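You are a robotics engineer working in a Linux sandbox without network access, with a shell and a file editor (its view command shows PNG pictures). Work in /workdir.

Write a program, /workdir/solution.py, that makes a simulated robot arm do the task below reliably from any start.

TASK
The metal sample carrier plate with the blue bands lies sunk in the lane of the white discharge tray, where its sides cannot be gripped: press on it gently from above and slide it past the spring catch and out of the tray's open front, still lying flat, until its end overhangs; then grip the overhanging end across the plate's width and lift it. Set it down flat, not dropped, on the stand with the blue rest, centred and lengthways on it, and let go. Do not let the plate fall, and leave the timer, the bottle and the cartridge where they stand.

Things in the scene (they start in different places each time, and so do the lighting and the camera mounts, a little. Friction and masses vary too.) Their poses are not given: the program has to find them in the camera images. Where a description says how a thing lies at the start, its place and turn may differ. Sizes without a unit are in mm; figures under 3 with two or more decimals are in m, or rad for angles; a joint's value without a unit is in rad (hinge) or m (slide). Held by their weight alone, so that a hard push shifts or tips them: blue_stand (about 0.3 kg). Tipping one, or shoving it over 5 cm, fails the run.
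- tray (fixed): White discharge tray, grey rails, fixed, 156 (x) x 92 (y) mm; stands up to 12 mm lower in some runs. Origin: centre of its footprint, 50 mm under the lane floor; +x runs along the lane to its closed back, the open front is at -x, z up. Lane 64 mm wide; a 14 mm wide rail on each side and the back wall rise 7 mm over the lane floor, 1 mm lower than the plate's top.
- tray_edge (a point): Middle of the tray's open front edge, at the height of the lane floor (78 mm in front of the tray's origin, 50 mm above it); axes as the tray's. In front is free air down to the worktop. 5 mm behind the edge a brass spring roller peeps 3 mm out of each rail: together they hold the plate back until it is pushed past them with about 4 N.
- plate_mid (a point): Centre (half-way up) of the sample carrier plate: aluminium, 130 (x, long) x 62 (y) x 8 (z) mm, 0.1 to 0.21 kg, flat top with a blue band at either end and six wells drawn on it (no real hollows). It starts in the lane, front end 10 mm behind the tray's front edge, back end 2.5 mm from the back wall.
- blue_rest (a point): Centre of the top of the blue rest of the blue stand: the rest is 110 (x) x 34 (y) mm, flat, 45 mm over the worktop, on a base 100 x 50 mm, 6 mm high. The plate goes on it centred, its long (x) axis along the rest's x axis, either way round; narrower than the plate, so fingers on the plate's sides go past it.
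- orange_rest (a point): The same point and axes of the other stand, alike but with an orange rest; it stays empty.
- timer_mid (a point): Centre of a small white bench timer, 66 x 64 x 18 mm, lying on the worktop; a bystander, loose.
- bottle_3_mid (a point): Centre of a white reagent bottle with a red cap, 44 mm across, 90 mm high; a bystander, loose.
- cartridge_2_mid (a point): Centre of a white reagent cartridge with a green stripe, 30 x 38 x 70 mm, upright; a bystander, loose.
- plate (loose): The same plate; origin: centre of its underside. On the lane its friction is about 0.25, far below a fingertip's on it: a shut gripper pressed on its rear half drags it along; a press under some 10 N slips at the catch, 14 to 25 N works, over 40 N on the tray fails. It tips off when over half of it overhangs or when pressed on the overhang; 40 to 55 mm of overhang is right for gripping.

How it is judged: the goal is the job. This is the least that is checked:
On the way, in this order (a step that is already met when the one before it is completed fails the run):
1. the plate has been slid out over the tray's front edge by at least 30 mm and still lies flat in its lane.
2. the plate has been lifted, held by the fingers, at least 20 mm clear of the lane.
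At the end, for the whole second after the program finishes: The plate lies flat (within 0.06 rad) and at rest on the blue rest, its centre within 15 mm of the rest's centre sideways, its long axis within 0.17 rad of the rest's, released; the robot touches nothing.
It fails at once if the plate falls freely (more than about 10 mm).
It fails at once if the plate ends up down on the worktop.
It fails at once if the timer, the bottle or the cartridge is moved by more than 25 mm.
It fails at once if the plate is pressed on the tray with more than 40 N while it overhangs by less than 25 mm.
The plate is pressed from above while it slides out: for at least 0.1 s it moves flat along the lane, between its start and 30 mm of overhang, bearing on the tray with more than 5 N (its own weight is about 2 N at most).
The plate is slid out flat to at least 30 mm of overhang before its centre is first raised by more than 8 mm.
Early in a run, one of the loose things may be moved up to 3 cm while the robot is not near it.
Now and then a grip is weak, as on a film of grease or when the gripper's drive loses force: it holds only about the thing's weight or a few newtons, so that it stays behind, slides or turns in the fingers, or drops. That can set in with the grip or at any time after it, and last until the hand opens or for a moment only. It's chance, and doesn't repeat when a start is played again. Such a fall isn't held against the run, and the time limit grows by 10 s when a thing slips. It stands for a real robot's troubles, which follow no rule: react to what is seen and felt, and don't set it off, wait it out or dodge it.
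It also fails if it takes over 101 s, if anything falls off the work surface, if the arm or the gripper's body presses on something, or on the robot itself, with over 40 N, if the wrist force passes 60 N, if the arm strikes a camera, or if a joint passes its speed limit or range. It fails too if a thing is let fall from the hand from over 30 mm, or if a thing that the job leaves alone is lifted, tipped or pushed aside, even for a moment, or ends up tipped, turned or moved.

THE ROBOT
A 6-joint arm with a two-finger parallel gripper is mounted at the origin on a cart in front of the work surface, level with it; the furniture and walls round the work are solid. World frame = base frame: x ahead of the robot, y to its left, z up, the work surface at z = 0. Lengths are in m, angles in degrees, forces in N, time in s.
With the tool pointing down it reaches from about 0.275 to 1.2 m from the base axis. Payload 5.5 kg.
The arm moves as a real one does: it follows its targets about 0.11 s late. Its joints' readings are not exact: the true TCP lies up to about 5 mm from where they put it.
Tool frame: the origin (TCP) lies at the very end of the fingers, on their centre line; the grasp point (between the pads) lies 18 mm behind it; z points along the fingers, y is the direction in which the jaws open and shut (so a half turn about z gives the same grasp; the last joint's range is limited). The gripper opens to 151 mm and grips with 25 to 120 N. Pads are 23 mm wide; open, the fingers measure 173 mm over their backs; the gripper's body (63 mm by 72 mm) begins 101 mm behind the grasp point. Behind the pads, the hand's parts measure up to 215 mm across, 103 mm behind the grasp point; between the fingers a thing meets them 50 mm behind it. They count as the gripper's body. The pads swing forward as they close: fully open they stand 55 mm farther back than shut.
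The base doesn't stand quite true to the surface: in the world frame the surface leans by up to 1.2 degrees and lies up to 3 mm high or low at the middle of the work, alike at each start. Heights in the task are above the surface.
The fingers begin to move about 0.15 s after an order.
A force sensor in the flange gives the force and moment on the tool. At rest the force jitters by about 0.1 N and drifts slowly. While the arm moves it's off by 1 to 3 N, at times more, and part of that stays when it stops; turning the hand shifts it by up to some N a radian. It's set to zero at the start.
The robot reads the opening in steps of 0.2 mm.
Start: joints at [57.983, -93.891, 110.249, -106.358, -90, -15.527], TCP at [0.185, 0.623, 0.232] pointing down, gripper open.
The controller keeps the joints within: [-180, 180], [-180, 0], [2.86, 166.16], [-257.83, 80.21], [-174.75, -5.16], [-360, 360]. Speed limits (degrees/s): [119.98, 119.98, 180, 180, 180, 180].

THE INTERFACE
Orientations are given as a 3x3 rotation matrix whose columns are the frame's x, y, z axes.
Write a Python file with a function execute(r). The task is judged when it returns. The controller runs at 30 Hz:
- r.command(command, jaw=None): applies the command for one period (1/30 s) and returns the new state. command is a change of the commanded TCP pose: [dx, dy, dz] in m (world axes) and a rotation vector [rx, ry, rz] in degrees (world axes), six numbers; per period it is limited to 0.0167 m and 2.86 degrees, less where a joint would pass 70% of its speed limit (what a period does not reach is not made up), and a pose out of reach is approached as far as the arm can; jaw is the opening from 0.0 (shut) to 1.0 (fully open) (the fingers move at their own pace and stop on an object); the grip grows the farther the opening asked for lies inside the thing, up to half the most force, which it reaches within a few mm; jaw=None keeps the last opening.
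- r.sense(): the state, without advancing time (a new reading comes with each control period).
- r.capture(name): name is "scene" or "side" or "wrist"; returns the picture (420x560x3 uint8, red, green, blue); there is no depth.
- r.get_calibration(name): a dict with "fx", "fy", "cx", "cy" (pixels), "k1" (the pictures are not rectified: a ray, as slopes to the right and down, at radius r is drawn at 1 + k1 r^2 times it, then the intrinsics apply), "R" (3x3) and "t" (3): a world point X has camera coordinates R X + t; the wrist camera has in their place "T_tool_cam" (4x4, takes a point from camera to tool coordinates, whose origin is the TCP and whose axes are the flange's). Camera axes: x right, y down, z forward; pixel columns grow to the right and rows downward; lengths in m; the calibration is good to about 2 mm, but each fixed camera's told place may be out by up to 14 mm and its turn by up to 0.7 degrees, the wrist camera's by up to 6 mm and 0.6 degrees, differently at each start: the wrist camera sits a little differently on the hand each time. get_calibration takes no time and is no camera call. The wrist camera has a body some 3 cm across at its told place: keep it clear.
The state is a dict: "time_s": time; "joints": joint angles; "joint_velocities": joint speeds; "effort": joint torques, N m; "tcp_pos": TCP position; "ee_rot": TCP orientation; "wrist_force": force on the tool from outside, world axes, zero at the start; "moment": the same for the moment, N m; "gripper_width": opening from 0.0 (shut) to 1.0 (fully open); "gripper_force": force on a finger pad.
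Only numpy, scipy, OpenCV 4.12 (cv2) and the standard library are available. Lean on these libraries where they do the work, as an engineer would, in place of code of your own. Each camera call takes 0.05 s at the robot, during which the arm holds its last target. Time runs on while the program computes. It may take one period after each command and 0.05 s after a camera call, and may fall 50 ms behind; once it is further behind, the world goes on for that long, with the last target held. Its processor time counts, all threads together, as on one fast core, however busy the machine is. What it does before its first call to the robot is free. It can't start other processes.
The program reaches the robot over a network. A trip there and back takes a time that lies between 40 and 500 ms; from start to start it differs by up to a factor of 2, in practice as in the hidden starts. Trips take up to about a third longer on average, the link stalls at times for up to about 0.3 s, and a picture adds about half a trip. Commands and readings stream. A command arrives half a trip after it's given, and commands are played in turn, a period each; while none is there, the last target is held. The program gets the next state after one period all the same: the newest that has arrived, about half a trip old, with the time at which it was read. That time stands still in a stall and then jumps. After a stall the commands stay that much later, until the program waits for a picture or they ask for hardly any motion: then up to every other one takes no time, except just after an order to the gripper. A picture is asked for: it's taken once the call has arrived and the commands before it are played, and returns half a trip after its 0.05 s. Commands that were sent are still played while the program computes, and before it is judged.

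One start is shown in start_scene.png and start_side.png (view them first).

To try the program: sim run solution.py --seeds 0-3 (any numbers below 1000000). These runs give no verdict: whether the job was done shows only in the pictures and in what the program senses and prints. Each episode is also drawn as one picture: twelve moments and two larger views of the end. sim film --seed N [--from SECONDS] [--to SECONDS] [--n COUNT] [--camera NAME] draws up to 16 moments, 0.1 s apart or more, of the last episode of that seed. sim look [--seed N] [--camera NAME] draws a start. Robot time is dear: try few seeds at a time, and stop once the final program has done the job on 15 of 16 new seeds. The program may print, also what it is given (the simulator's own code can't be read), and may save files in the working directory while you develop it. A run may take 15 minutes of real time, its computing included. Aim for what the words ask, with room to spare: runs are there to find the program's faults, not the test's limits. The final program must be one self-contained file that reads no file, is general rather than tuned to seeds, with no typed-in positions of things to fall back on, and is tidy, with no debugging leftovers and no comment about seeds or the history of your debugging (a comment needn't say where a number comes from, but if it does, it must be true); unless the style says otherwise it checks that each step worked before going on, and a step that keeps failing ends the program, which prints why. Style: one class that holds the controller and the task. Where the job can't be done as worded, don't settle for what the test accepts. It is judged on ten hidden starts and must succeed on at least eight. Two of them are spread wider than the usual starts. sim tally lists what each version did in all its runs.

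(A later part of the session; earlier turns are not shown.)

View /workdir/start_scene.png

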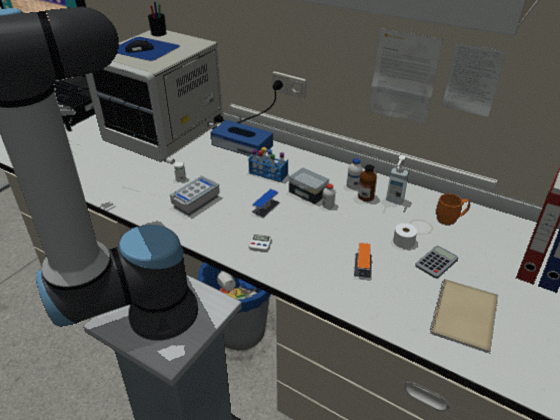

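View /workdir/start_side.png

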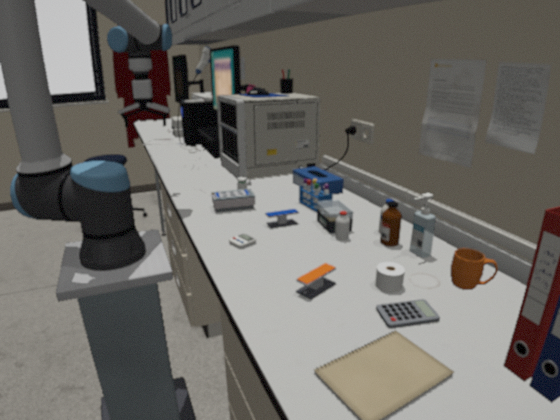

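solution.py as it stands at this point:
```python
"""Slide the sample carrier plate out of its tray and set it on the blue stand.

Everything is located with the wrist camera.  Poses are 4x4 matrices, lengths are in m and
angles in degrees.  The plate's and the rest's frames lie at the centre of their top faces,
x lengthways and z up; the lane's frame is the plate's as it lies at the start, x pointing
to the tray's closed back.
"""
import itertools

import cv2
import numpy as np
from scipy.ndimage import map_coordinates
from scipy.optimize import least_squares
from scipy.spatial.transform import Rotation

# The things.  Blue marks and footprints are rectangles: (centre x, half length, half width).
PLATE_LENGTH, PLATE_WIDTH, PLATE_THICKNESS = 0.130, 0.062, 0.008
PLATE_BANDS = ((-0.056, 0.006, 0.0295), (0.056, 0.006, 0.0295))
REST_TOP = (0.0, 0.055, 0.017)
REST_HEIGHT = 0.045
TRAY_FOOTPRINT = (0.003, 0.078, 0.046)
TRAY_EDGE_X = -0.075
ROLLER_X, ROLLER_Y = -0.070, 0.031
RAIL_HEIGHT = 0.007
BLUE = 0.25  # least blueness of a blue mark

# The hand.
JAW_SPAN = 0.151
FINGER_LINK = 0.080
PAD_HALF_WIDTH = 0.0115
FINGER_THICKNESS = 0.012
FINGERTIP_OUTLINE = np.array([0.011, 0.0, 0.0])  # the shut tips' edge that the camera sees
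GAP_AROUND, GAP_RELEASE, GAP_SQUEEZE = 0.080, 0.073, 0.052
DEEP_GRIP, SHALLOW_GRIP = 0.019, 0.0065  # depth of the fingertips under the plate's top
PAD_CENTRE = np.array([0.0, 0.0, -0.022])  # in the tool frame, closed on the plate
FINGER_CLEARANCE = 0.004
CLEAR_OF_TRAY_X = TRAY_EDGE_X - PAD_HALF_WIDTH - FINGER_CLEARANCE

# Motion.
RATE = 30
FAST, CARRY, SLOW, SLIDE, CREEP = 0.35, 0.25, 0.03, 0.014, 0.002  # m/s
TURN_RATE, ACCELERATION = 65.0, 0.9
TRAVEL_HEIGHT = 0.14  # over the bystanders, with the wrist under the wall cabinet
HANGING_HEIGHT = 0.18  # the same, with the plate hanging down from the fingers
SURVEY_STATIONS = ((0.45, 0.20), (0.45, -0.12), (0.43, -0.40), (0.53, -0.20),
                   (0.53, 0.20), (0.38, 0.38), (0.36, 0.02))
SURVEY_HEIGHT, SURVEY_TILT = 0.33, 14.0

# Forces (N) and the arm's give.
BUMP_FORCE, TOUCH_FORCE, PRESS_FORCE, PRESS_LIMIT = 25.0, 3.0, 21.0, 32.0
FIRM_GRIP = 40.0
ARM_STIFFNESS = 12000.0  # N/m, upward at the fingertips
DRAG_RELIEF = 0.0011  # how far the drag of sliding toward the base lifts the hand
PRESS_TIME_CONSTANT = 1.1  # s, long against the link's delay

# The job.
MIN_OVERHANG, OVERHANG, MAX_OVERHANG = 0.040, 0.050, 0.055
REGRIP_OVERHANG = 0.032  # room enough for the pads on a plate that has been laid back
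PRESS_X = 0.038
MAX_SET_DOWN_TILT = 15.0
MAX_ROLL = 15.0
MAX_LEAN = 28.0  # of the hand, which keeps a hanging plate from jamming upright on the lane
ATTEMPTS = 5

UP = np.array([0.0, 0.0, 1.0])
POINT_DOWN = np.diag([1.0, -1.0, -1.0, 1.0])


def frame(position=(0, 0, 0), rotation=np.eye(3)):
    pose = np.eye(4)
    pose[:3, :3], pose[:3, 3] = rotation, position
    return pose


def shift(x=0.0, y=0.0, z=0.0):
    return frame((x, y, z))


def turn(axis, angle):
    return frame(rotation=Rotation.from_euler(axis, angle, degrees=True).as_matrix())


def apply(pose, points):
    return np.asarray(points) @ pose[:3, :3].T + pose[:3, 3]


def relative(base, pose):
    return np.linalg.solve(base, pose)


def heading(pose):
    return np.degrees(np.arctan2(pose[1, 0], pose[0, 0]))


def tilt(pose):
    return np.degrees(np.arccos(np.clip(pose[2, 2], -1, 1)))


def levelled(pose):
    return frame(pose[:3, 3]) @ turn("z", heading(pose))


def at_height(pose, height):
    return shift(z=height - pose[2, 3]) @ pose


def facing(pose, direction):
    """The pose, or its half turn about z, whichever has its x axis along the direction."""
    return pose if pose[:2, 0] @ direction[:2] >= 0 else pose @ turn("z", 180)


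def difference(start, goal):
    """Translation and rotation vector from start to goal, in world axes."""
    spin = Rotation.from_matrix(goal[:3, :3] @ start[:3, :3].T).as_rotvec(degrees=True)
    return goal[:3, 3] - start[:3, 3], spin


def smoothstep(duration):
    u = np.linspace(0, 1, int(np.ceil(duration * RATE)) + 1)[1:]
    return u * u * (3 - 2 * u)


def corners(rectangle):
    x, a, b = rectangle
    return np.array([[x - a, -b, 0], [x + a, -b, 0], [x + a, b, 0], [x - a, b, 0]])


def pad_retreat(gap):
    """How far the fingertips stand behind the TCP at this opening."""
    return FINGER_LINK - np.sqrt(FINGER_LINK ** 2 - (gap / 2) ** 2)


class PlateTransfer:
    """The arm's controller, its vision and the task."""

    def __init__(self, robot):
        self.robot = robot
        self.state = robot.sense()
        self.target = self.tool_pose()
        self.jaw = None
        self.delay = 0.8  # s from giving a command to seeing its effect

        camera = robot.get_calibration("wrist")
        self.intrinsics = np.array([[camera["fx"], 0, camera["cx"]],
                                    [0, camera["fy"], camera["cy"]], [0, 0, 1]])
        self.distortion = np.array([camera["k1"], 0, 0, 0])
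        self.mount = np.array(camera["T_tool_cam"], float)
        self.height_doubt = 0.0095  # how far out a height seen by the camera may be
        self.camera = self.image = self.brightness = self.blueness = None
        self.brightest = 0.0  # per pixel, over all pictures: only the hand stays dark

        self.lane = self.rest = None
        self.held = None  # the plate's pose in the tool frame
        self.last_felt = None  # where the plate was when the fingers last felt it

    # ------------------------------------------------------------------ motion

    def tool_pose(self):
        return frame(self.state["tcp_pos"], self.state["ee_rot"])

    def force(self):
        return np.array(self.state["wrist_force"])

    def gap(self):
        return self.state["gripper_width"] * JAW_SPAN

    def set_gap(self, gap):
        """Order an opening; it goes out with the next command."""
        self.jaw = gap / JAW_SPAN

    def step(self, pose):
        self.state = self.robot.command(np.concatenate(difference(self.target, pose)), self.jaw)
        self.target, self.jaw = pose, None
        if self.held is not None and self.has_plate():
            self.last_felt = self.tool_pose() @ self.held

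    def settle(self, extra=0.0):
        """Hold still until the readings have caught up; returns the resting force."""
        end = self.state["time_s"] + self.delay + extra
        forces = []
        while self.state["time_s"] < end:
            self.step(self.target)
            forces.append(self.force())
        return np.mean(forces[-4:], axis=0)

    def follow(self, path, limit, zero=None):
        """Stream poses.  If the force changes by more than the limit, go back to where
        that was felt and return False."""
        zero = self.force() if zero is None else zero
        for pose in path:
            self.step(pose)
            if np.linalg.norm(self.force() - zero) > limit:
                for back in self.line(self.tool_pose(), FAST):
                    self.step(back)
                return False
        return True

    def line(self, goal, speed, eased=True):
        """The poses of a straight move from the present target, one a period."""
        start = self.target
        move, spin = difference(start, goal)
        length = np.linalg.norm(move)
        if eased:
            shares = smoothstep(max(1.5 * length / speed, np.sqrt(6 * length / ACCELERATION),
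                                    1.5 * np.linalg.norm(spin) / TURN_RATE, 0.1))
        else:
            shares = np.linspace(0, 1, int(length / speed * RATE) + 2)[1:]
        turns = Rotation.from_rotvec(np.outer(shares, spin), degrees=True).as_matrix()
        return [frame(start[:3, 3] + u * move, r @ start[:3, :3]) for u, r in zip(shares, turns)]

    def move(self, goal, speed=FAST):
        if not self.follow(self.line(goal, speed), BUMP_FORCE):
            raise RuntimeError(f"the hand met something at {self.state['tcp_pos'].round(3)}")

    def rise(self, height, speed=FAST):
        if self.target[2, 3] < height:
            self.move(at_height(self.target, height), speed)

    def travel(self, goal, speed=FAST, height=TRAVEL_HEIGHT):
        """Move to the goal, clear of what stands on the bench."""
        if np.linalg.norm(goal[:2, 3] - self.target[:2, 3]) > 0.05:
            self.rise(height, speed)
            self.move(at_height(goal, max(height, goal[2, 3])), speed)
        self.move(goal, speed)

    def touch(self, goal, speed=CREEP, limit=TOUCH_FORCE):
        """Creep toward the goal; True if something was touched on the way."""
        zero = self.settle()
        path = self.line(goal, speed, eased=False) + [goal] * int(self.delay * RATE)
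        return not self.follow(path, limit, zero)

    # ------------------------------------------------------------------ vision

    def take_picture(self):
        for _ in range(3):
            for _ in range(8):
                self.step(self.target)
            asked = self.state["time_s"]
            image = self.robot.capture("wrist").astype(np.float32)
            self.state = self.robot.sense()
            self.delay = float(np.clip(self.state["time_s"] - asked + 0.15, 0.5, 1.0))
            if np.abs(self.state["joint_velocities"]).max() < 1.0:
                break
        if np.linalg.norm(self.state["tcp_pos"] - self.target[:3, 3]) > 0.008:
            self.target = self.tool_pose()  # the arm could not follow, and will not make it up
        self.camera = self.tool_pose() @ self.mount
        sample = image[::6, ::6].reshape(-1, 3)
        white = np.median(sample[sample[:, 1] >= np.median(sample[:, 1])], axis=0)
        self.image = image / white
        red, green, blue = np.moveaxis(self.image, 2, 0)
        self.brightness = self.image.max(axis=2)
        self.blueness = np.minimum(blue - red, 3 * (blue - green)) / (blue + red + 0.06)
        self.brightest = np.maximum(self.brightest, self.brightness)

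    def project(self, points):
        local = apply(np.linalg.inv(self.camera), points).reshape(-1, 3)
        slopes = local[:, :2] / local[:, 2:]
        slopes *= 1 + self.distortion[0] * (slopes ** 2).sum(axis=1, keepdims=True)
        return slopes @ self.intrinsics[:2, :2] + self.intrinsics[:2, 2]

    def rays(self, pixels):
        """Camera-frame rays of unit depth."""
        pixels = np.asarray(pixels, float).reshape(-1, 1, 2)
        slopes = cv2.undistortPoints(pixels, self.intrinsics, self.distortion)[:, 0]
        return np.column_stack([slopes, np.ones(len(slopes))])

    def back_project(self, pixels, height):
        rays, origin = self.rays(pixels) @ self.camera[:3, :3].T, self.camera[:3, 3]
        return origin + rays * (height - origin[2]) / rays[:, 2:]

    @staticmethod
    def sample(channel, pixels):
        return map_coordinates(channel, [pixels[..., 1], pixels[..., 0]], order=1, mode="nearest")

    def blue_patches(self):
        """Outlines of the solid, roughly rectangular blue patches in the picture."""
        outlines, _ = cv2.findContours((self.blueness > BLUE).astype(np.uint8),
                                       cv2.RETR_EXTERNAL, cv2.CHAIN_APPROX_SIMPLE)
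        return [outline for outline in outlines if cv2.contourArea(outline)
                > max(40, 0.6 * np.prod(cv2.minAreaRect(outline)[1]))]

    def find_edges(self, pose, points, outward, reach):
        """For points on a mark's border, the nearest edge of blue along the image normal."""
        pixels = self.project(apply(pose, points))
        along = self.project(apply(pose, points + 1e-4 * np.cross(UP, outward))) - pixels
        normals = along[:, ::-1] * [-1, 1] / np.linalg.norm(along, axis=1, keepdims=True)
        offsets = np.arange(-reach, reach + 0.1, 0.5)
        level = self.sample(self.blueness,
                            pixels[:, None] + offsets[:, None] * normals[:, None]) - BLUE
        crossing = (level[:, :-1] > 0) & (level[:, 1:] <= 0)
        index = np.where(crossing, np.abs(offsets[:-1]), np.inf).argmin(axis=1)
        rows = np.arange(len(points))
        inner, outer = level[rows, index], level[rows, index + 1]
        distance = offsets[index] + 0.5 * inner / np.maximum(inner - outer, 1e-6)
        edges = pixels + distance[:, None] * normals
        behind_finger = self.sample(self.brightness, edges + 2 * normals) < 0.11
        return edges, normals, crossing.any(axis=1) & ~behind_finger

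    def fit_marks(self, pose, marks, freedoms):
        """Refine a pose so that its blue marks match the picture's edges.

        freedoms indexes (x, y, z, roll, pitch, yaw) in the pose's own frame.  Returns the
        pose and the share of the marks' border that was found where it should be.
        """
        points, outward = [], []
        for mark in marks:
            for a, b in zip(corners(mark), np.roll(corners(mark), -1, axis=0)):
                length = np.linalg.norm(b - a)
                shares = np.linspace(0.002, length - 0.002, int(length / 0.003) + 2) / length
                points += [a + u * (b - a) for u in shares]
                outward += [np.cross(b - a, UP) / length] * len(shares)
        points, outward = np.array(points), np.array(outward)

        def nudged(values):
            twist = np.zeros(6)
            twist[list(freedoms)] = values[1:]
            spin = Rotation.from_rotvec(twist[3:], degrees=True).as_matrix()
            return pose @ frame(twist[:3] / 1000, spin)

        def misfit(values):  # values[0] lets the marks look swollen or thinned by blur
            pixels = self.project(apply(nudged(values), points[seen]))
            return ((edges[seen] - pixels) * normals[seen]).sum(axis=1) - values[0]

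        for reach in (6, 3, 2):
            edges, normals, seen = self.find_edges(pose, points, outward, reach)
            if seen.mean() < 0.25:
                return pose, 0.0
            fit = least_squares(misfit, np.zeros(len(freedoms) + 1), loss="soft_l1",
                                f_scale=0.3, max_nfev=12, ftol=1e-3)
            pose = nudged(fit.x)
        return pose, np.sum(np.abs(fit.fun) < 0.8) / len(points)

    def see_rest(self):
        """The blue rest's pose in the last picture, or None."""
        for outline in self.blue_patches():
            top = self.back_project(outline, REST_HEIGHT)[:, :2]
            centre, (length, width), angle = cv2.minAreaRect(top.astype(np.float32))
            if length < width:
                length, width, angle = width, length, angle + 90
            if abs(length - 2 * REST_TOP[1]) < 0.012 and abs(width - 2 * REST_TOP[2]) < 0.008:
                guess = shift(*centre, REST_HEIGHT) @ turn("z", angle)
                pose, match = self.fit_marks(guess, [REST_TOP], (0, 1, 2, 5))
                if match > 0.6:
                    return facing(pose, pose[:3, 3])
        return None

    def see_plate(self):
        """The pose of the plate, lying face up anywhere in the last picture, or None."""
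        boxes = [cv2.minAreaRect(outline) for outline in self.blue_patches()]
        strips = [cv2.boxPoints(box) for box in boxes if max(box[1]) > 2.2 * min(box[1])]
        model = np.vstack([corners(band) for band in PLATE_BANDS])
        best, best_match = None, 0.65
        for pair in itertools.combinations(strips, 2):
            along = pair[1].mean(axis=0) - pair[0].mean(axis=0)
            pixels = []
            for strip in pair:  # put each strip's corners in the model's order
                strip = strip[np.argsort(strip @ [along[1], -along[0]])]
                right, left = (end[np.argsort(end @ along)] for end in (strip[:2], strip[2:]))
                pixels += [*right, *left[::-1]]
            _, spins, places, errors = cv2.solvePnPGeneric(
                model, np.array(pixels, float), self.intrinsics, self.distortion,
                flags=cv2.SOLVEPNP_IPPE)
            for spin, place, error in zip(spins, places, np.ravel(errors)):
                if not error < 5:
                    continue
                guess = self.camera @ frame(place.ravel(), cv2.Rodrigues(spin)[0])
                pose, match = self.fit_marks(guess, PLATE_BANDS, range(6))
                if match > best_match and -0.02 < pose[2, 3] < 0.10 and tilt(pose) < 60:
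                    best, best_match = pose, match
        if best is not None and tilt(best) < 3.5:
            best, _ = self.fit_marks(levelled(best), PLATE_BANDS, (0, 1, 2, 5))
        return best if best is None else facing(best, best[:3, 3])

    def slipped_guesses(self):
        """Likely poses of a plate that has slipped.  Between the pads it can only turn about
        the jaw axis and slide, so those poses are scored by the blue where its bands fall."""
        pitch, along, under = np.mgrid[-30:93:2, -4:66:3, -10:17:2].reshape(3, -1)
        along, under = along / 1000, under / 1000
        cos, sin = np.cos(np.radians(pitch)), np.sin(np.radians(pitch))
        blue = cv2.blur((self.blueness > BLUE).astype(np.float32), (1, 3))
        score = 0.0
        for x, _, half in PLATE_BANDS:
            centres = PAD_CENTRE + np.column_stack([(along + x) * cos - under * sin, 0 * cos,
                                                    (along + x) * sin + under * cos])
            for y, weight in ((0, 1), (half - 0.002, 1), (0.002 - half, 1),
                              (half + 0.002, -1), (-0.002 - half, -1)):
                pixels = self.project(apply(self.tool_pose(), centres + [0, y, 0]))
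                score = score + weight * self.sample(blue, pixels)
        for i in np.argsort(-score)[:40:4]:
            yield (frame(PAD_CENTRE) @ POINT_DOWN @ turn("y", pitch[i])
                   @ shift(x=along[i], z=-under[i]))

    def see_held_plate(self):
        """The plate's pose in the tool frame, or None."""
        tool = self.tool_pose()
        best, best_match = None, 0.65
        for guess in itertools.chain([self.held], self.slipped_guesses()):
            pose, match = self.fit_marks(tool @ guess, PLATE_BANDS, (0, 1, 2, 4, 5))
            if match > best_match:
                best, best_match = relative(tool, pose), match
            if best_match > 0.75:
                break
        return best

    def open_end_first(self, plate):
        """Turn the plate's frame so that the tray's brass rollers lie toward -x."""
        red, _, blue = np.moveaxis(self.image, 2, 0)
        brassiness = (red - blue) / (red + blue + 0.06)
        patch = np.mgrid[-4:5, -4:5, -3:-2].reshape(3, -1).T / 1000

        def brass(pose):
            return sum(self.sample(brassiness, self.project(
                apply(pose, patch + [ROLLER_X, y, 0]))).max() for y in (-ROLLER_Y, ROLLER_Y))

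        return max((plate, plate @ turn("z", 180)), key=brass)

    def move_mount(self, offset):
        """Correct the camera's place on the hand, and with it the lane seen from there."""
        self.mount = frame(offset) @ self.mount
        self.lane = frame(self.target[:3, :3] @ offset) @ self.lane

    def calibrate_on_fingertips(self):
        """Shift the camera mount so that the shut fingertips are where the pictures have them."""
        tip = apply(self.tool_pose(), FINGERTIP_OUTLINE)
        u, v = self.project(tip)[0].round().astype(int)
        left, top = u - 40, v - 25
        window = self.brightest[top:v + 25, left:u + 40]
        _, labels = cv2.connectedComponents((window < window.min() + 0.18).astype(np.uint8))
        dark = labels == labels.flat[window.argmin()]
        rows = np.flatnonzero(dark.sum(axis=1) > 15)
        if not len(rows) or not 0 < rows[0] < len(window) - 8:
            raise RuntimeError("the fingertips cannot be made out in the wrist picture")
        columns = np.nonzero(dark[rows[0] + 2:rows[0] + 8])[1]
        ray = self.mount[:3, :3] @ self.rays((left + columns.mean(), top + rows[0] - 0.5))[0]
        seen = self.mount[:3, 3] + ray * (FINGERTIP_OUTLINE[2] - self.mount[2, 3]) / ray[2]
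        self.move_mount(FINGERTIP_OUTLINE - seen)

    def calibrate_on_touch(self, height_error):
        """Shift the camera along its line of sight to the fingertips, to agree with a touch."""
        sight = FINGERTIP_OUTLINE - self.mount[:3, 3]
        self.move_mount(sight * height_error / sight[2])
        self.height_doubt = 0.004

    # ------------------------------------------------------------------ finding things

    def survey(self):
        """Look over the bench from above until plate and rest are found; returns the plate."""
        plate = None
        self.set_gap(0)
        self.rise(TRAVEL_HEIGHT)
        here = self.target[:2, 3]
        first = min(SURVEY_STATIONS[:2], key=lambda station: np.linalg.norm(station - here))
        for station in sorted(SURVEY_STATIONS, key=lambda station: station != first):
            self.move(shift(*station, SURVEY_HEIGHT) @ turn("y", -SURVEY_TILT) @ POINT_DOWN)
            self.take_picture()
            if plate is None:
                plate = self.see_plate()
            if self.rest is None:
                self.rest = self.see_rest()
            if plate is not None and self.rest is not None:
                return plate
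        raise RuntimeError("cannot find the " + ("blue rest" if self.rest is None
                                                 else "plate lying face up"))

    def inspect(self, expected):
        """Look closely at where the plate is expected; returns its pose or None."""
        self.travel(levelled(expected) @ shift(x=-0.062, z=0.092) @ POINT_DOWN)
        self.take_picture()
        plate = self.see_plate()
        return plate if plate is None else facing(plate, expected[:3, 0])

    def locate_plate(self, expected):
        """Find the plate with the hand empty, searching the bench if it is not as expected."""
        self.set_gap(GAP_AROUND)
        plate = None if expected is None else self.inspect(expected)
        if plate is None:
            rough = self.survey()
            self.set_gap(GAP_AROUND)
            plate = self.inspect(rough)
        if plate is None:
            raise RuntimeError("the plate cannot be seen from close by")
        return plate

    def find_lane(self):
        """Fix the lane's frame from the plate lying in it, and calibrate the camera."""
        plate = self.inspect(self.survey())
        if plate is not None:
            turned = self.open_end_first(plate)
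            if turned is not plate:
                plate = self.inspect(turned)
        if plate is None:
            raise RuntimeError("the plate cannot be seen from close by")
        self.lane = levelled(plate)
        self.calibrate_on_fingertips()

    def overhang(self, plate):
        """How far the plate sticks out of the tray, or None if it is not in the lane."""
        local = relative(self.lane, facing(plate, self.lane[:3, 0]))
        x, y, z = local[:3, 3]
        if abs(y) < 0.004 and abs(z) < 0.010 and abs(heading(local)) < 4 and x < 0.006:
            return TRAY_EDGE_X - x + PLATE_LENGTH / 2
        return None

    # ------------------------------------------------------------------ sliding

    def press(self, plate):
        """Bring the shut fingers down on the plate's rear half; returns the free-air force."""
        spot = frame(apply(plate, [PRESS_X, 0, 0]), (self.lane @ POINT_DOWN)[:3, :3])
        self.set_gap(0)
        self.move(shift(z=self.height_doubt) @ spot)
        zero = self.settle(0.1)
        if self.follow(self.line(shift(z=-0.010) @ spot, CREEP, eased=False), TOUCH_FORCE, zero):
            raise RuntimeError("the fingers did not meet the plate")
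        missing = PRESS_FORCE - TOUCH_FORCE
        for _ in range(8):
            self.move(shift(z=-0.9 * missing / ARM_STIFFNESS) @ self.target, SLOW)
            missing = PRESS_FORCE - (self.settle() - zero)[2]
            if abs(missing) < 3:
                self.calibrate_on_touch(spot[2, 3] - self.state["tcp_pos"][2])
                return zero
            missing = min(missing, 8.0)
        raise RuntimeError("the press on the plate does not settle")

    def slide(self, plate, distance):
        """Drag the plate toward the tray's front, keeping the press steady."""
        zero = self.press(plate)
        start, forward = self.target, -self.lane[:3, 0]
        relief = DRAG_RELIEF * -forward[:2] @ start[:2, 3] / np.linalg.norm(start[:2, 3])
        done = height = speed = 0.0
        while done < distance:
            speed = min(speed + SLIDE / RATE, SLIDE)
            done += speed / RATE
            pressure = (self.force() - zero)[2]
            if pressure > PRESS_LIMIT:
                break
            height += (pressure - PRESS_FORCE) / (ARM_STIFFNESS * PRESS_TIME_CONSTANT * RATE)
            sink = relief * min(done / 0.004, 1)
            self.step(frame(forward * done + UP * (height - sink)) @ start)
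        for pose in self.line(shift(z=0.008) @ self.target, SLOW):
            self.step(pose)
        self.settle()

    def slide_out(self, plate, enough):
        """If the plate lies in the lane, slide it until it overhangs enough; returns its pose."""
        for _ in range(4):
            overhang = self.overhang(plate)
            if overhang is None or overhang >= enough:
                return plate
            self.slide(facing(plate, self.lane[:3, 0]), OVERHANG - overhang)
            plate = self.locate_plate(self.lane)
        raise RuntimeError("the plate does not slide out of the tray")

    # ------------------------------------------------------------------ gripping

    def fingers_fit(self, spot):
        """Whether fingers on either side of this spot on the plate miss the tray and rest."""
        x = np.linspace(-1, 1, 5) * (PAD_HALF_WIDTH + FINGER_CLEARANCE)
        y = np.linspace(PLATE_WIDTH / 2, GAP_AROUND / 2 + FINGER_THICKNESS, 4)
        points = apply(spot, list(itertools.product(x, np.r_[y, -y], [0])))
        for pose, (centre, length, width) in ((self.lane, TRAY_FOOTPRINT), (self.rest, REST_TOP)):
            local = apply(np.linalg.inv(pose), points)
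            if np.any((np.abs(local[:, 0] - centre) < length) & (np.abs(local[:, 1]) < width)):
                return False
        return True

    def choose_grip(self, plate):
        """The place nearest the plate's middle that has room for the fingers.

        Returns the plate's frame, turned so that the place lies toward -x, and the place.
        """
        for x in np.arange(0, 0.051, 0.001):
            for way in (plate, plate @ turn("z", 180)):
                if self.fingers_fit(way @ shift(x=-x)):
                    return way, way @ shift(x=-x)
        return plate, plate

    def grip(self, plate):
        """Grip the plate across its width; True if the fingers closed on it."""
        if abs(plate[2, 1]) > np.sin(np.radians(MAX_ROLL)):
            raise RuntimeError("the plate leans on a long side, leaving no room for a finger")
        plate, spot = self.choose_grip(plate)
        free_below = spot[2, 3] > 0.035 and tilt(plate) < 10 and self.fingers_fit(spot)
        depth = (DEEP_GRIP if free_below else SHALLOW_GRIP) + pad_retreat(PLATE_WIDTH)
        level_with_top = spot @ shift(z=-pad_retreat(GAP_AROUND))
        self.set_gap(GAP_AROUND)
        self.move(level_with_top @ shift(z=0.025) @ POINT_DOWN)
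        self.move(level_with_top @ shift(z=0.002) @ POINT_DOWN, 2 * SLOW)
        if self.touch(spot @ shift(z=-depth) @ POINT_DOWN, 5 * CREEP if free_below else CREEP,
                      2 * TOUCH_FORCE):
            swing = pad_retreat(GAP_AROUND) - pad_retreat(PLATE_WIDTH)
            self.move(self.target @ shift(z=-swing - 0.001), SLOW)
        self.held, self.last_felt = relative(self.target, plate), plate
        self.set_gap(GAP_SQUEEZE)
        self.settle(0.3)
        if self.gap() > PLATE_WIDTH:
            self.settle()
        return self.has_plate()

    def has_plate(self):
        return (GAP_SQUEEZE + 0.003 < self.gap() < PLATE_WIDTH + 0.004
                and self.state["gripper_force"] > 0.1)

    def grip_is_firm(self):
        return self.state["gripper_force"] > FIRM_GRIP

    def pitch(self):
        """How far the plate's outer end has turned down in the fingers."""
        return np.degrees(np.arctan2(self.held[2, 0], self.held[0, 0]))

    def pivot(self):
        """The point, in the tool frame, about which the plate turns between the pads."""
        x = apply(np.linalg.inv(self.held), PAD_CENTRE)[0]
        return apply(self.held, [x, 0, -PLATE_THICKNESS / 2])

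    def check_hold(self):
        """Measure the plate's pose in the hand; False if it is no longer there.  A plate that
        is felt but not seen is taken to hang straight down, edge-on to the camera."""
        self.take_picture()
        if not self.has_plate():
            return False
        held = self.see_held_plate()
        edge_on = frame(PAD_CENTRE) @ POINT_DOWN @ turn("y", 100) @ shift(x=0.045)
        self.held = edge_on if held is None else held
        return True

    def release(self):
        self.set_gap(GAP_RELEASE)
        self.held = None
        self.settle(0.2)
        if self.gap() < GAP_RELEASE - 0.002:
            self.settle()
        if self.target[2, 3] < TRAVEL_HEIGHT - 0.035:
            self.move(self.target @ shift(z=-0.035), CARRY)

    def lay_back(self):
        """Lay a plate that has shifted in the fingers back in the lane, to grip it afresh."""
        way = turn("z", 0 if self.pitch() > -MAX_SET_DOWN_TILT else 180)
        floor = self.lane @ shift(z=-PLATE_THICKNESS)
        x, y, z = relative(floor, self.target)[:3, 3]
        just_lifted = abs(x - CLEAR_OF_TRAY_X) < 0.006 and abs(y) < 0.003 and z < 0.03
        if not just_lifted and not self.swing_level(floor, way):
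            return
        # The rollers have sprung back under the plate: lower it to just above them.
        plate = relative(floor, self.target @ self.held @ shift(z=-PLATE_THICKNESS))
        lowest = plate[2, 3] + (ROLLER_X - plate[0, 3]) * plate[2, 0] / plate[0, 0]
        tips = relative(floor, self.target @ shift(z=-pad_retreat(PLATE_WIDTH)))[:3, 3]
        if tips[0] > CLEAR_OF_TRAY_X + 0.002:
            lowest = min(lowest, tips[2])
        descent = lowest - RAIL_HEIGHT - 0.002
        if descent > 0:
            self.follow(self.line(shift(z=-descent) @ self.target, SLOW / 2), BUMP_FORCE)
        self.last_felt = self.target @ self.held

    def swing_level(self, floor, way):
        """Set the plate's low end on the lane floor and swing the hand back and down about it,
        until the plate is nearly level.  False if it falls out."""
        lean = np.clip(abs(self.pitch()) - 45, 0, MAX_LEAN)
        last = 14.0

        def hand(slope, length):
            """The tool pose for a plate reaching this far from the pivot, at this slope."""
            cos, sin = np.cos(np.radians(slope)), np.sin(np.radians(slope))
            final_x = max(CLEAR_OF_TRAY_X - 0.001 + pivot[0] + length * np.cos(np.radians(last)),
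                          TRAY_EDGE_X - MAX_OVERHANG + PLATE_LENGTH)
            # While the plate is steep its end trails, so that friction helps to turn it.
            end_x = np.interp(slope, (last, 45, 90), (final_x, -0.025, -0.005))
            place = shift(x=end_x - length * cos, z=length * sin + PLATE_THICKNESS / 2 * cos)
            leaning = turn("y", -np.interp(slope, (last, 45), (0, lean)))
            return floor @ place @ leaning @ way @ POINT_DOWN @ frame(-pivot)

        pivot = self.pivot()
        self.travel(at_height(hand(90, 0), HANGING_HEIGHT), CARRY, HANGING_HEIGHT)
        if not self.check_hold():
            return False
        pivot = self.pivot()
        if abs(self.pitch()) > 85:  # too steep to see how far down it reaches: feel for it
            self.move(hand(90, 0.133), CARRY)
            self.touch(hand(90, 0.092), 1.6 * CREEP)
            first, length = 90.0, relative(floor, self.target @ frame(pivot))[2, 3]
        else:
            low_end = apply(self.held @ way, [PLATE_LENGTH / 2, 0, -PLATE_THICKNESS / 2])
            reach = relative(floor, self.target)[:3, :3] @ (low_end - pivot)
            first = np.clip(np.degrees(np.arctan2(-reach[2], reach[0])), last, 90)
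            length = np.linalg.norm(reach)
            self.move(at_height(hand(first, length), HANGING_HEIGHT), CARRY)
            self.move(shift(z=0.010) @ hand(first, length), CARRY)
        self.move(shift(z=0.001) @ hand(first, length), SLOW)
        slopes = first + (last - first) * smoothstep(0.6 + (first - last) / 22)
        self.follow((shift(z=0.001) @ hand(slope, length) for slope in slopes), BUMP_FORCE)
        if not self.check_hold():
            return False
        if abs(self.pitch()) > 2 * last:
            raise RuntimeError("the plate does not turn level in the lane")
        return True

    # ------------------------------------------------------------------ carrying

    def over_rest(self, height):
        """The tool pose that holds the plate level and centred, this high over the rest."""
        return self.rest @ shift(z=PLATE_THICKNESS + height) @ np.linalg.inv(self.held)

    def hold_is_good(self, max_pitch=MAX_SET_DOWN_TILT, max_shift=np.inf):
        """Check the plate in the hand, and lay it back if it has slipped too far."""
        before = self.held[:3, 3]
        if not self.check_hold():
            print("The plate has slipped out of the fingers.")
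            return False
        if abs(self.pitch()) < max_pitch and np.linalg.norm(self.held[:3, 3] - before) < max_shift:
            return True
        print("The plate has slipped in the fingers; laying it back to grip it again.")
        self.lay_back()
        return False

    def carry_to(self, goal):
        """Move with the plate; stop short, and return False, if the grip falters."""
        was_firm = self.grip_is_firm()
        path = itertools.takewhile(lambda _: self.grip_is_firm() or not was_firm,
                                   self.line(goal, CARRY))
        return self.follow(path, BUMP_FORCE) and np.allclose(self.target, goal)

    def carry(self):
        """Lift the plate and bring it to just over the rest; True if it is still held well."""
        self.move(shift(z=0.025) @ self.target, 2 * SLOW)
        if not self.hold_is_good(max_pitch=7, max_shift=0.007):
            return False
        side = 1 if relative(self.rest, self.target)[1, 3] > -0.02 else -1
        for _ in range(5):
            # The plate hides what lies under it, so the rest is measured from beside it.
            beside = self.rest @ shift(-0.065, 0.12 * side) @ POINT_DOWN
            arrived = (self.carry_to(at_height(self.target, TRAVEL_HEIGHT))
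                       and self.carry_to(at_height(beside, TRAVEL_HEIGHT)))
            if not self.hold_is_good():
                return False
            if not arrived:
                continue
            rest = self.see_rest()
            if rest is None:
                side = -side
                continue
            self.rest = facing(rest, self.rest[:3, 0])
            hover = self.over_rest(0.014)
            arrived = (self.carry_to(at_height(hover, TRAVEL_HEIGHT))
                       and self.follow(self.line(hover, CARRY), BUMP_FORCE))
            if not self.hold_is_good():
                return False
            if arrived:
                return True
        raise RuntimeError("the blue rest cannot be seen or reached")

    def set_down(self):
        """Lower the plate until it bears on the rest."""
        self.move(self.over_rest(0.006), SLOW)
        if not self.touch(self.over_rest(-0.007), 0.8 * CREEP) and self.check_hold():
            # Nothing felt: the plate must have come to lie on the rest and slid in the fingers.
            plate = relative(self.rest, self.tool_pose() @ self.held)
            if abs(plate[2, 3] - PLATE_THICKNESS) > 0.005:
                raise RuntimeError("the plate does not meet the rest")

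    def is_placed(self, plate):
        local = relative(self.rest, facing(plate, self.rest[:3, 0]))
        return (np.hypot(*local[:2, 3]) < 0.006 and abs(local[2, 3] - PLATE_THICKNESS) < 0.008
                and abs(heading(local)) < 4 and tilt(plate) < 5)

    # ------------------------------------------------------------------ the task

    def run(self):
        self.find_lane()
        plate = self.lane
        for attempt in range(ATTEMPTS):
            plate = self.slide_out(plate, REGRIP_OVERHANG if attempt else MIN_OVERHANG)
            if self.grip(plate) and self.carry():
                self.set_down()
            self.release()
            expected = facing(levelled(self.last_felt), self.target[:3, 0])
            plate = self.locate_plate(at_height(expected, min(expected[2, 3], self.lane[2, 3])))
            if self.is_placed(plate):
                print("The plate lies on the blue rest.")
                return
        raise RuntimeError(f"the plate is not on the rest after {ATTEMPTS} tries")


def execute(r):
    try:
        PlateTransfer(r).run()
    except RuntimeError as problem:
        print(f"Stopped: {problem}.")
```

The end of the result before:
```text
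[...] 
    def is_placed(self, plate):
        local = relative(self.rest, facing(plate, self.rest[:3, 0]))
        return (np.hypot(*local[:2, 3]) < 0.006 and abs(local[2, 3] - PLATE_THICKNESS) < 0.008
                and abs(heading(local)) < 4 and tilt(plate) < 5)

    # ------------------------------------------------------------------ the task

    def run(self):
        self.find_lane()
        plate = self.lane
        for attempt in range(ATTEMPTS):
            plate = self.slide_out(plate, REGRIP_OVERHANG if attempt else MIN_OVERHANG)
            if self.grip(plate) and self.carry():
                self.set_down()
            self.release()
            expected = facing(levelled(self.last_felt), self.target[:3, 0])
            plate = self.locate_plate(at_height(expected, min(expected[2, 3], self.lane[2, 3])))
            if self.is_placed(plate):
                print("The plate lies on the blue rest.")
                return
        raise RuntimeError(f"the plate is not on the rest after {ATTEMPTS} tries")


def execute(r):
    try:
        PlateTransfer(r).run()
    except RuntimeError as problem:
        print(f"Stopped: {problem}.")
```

```bash
cd /workdir; python3 - <<'E'
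s=open('solution.py').read()
def rep(a,b):
    global s
    assert s.count(a)==1,a
    s=s.replace(a,b)
rep("FIRM_GRIP = 40.0\n","FIRM_GRIP = 40.0  # pad force; below it the grip has faltered\n")
rep("MAX_SET_DOWN_TILT = 15.0\nMAX_ROLL = 15.0\n","MAX_SET_DOWN_TILT = 15.0  # a plate turned less in the fingers is levelled by tilting the hand\nMAX_ROLL = 15.0  # of a fallen plate about its long axis, if it is to be picked up\n")
rep("PRESS_X = 0.038\n","PRESS_X = 0.038  # on the plate's rear half\n")
rep("SURVEY_STATIONS =","# Viewpoints over the bench, visited in turn until the plate and the rest have been seen.\nSURVEY_STATIONS =")
rep("FINGER_LINK = 0.080\n","FINGER_LINK = 0.080  # radius of the arc on which the pads swing\n")
rep("    def take_picture(self):\n",'    def take_picture(self):\n        """Take a wrist picture at rest; the time that takes also gauges the link\'s delay."""\n')
rep("    def release(self):\n",'    def release(self):\n        """Open the fingers a little and draw them up off the plate."""\n')
open('solution.py','w').write(s)
E
sim run solution.py --seeds 100-107
```

```text
seed 100: ran (46.25 s, 0.12 s of it while the program computed)
  peaks (forces smoothed over 0.04 s; joint_speed as a share of its limit): {'wrist_N': 21.78, 'joint_speed': 0.46}
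  printed:
    The plate lies on the blue rest.
seed 101: ran (48.4 s, 0.06 s of it while the program computed)
  peaks (forces smoothed over 0.04 s; joint_speed as a share of its limit): {'wrist_N': 21.61, 'joint_speed': 0.46}
  printed:
    The plate lies on the blue rest.
seed 102: ran (39.65 s, 0.06 s of it while the program computed)
  peaks (forces smoothed over 0.04 s; joint_speed as a share of its limit): {'wrist_N': 20.4, 'joint_speed': 0.33}
  printed:
    The plate lies on the blue rest.
seed 103: ran (44.43 s)
  peaks (forces smoothed over 0.04 s; joint_speed as a share of its limit): {'wrist_N': 22.62, 'joint_speed': 0.33}
  printed:
    The plate lies on the blue rest.
seed 104: ran (48.28 s, 0.15 s of it while the program computed)
  peaks (forces smoothed over 0.04 s; joint_speed as a share of its limit): {'wrist_N': 22.88, 'joint_speed': 0.46}
  printed:
    The plate lies on the blue rest.
seed 105: ran (41.53 s)
  peaks (forces smoothed over 0.04 s; joint_speed as a share of its limit): {'wrist_N': 20.6, 'joint_speed': 0.33}
  printed:
    The plate lies on the blue rest.
seed 106: ran (50.7 s, 0.05 s of it while the program computed)
  peaks (forces smoothed over 0.04 s; joint_speed as a share of its limit): {'wrist_N': 21.74, 'joint_speed': 0.46}
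  printed:
    The plate lies on the blue rest.
seed 107: ran (48.32 s, 0.05 s of it while the program computed)
  peaks (forces smoothed over 0.04 s; joint_speed as a share of its limit): {'wrist_N': 22.34, 'joint_speed': 0.46}
  printed:
    The plate lies on the blue rest.
seed 100 drawn, picture: /workdir/pics/film_48_100.png
seed 101 drawn, picture: /workdir/pics/film_48_101.png
seed 102 drawn, picture: /workdir/pics/film_48_102.png
seed 103 drawn, picture: /workdir/pics/film_48_103.png
seed 104 drawn, picture: /workdir/pics/film_48_104.png
seed 105 drawn, picture: /workdir/pics/film_48_105.png
seed 106 drawn, picture: /workdir/pics/film_48_106.png
seed 107 drawn, picture: /workdir/pics/film_48_107.png
8 run
```

```bash
cd /workdir; cat > dev/mont.py <<'E'
import sys,glob,cv2,numpy as np
rows=[]
for s in sys.argv[1:]:
    im=cv2.imread(sorted(glob.glob(f'pics/film_*_{s}.png'))[-1])
    a=cv2.resize(im[70:165,80:220],(330,225),interpolation=cv2.INTER_CUBIC);b=cv2.resize(im[520:615,980:1120],(330,225),interpolation=cv2.INTER_CUBIC)
    w=cv2.resize(im[675:,:600],(300,225),interpolation=cv2.INTER_AREA);d=cv2.resize(im[850:1020,790:1050],(344,225),interpolation=cv2.INTER_CUBIC)
    r=np.hstack([a,b,w,d]);cv2.putText(r,s,(3,20),0,.7,(0,255,255),2);rows.append(r)
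cv2.imwrite('dev/v.png',np.vstack(rows))
E
python3 dev/mont.py 100 101 102 103 104 105 106 107
```

View /workdir/dev/v.png

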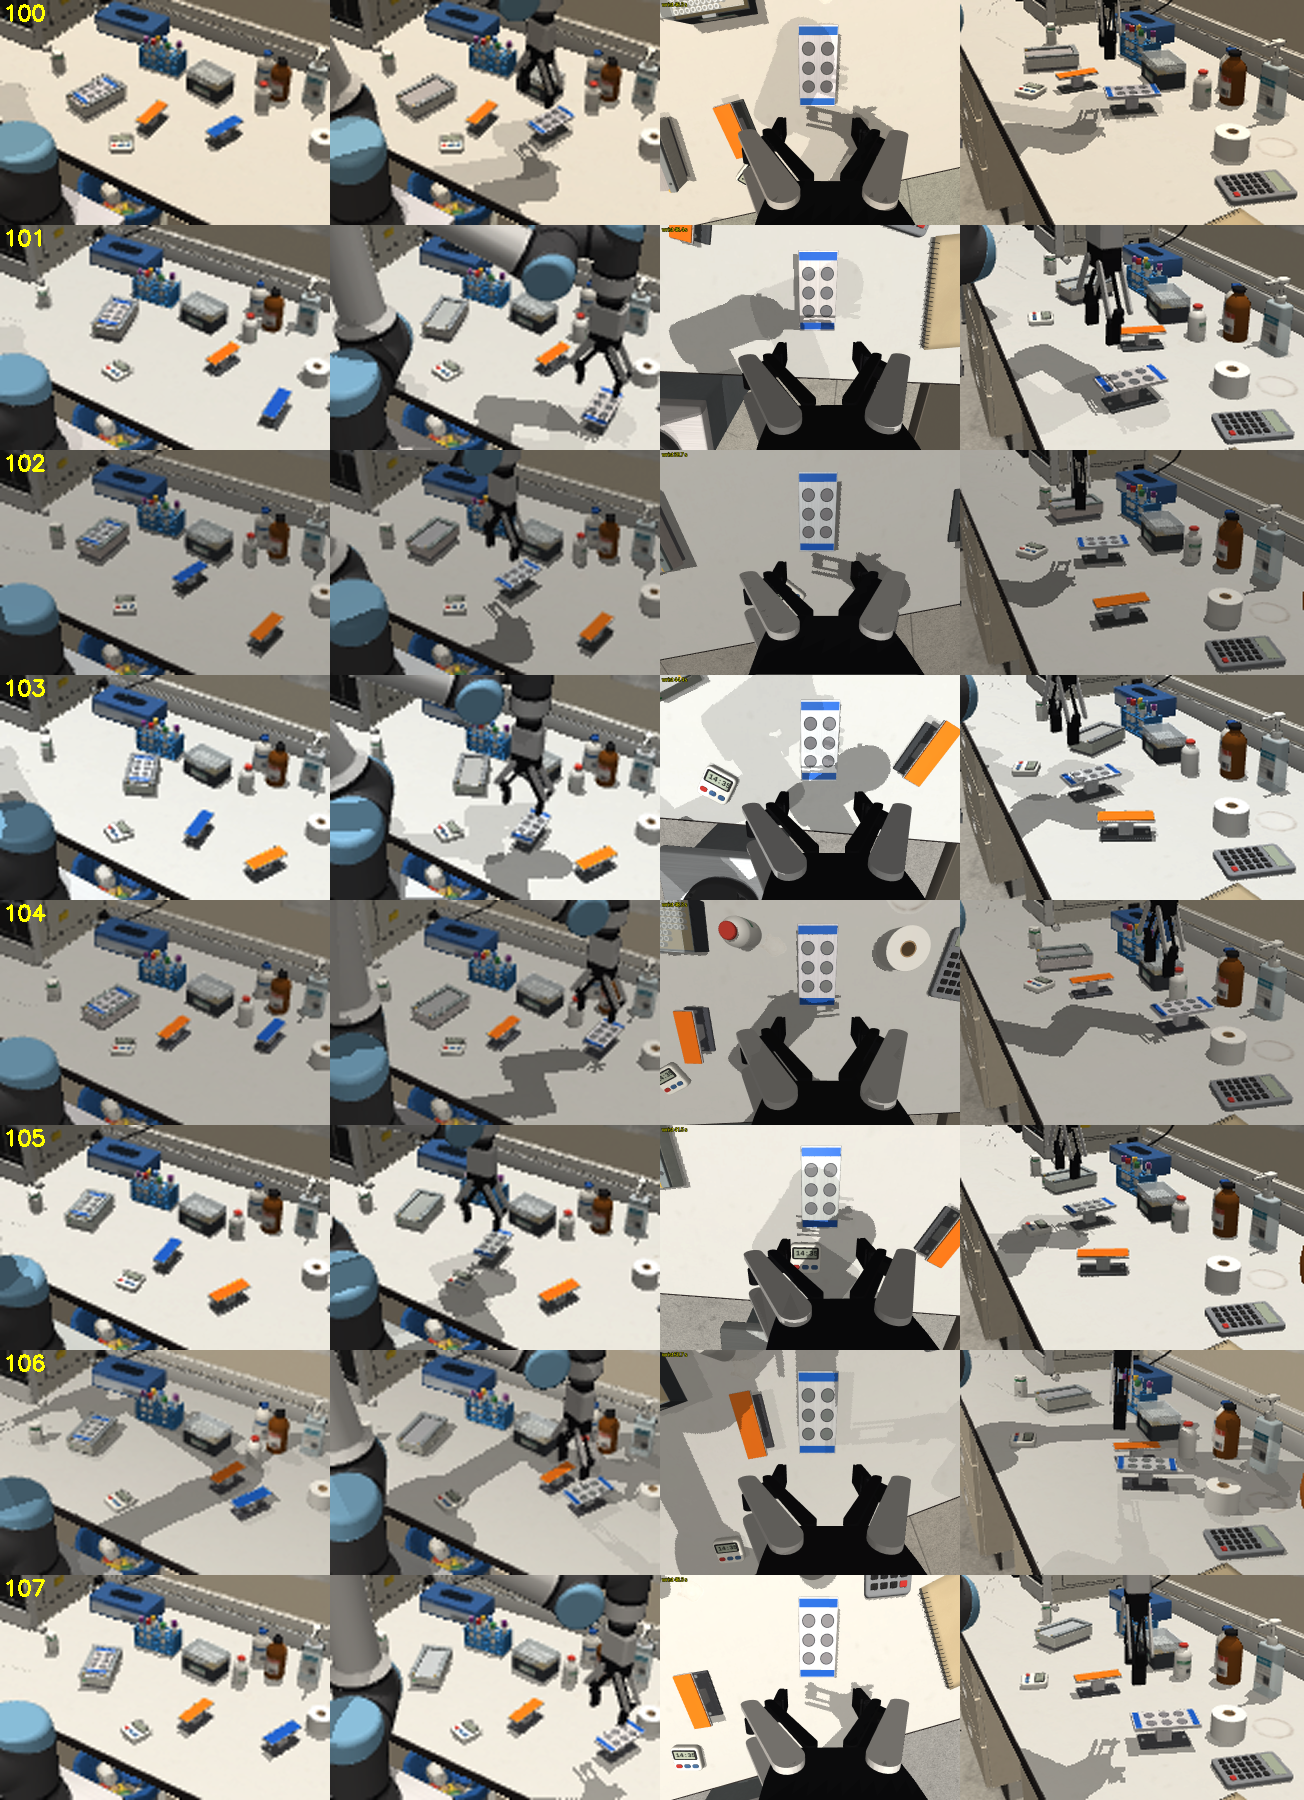

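```bash
cd /workdir; sim run solution.py --seeds 108-115 | grep -v "drawn\|printed"; python3 dev/mont.py 108 109 110 111 112 113 114 115; sim tally | tail -8
```

View /workdir/dev/v.png

```text
seed 108: ran (39.35 s, 0.2 s of it while the program computed)
  peaks (forces smoothed over 0.04 s; joint_speed as a share of its limit): {'wrist_N': 22.93, 'joint_speed': 0.33}
    The plate lies on the blue rest.
seed 109: ran (48.7 s, 0.1 s of it while the program computed)
  peaks (forces smoothed over 0.04 s; joint_speed as a share of its limit): {'wrist_N': 21.16, 'joint_speed': 0.46}
    The plate lies on the blue rest.
seed 110: ran (49.18 s)
  peaks (forces smoothed over 0.04 s; joint_speed as a share of its limit): {'wrist_N': 21.36, 'joint_speed': 0.46}
    The plate lies on the blue rest.
seed 111: ran (52.52 s, 0.1 s of it while the program computed)
  peaks (forces smoothed over 0.04 s; joint_speed as a share of its limit): {'wrist_N': 23.64, 'joint_speed': 0.46}
    The plate lies on the blue rest.
seed 112: ran (45.07 s, 0.05 s of it while the program computed)
  peaks (forces smoothed over 0.04 s; joint_speed as a share of its limit): {'wrist_N': 22.04, 'joint_speed': 0.46}
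    The plate lies on the blue rest.
seed 113: ran (43.76 s, 0.17 s of it while the program computed)
  peaks (forces smoothed over 0.04 s; joint_speed as a share of its limit): {'wrist_N': 21.16, 'joint_speed': 0.33}
    The plate lies on the blue rest.
seed 114: ran (43.43 s, 0.1 s of it while the program computed)
  peaks (forces smoothed over 0.04 s; joint_speed as a share of its limit): {'wrist_N': 21.93, 'joint_speed': 0.46}
    The plate lies on the blue rest.
seed 115: ran (41.58 s, 0.12 s of it while the program computed)
  peaks (forces smoothed over 0.04 s; joint_speed as a share of its limit): {'wrist_N': 21.63, 'joint_speed': 0.46}
    The plate lies on the blue rest.
8 run
version 23, dev/built_wM.py: 1 runs, on seeds 22; peak wrist force 61 N, highest fall 0 mm, largest shift of a thing to be left alone 0 mm
version 24, dev/built_wA.py: 1 runs, on seeds 23; peak wrist force 23 N, highest fall 0 mm, largest shift of a thing to be left alone 0 mm
version 25, dev/built_wK.py: 2 runs, on seeds 20; peak wrist force 22 N, highest fall 1 mm, largest shift of a thing to be left alone 0 mm
version 26, dev/built_wM.py: 1 runs, on seeds 22; peak wrist force 21 N, highest fall 1 mm, largest shift of a thing to be left alone 0 mm
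version 27, dev/built_wN.py: 1 runs, on seeds 24; peak wrist force 22 N, highest fall 1 mm, largest shift of a thing to be left alone 0 mm
version 28, dev/built_wD.py: 1 runs, on seeds 25; peak wrist force 22 N, highest fall 90 mm, largest shift of a thing to be left alone 1 mm
version 29, dev/built_wD.py: 1 runs, on seeds 26; peak wrist force 65 N, highest fall 84 mm, largest shift of a thing to be left alone 0 mm
version 30, solution.py as it stands: 16 runs, on seeds 100-115; peak wrist force 24 N, highest fall 0 mm, largest shift of a thing to be left alone 0 mm
```

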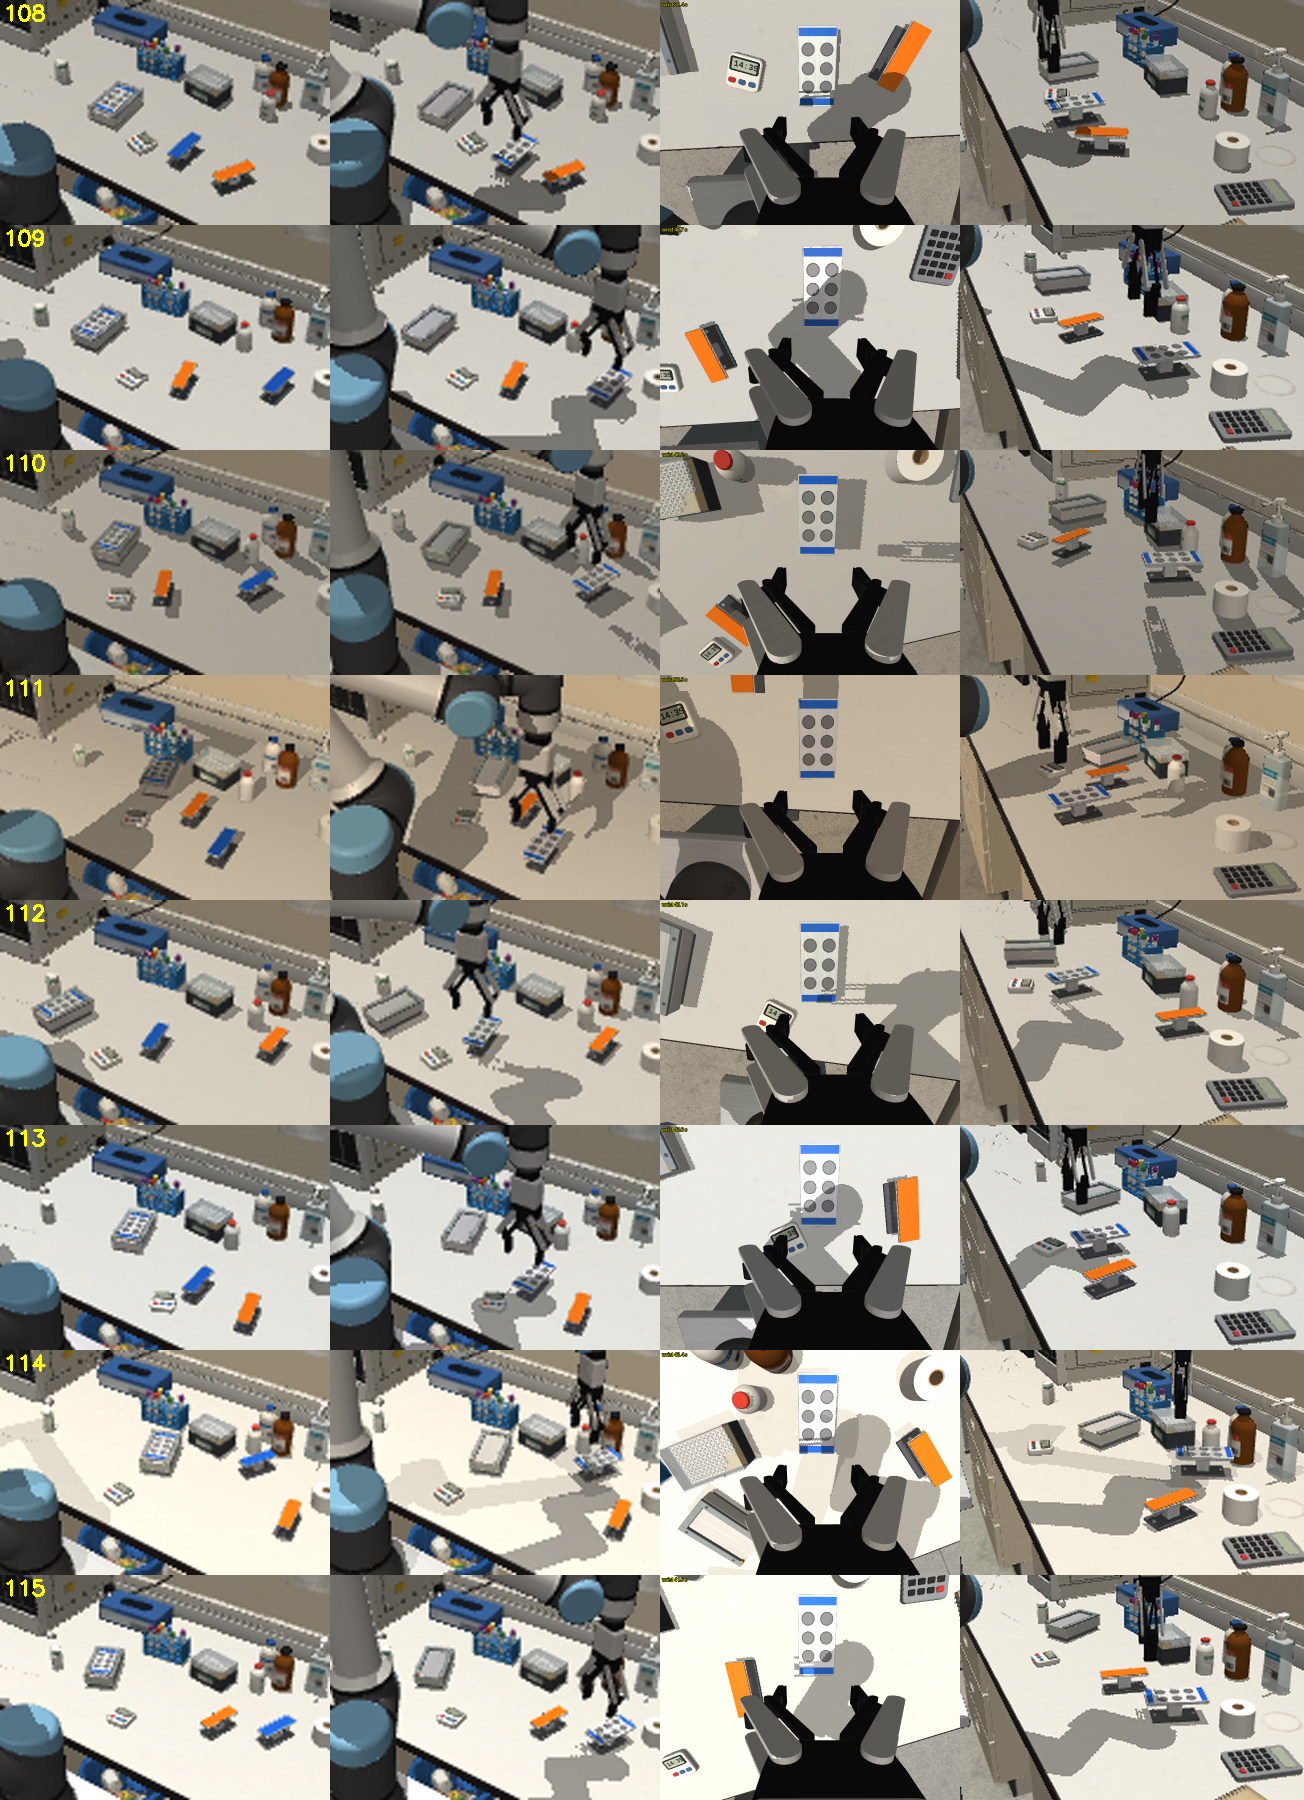

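```bash
cd /workdir; sim tally; grep -n -i "seed\|debug\|open(" solution.py
```

```text
versions 1-18: 28 runs
version 19, dev/built_wK.py: 1 runs, on seeds 20; peak wrist force 60 N, highest fall 0 mm, largest shift of a thing to be left alone 0 mm
version 20, dev/built_wK.py: 1 runs, on seeds 20; peak wrist force 53 N, highest fall 0 mm, largest shift of a thing to be left alone 0 mm
version 21, dev/built_wL.py: 1 runs, on seeds 21; peak wrist force 22 N, highest fall 2 mm, largest shift of a thing to be left alone 0 mm
version 22, dev/built_wK.py: 1 runs, on seeds 20; peak wrist force 22 N, highest fall 0 mm, largest shift of a thing to be left alone 0 mm
version 23, dev/built_wM.py: 1 runs, on seeds 22; peak wrist force 61 N, highest fall 0 mm, largest shift of a thing to be left alone 0 mm
version 24, dev/built_wA.py: 1 runs, on seeds 23; peak wrist force 23 N, highest fall 0 mm, largest shift of a thing to be left alone 0 mm
version 25, dev/built_wK.py: 2 runs, on seeds 20; peak wrist force 22 N, highest fall 1 mm, largest shift of a thing to be left alone 0 mm
version 26, dev/built_wM.py: 1 runs, on seeds 22; peak wrist force 21 N, highest fall 1 mm, largest shift of a thing to be left alone 0 mm
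version 27, dev/built_wN.py: 1 runs, on seeds 24; peak wrist force 22 N, highest fall 1 mm, largest shift of a thing to be left alone 0 mm
version 28, dev/built_wD.py: 1 runs, on seeds 25; peak wrist force 22 N, highest fall 90 mm, largest shift of a thing to be left alone 1 mm
version 29, dev/built_wD.py: 1 runs, on seeds 26; peak wrist force 65 N, highest fall 84 mm, largest shift of a thing to be left alone 0 mm
version 30, solution.py as it stands: 16 runs, on seeds 100-115; peak wrist force 24 N, highest fall 0 mm, largest shift of a thing to be left alone 0 mm
```

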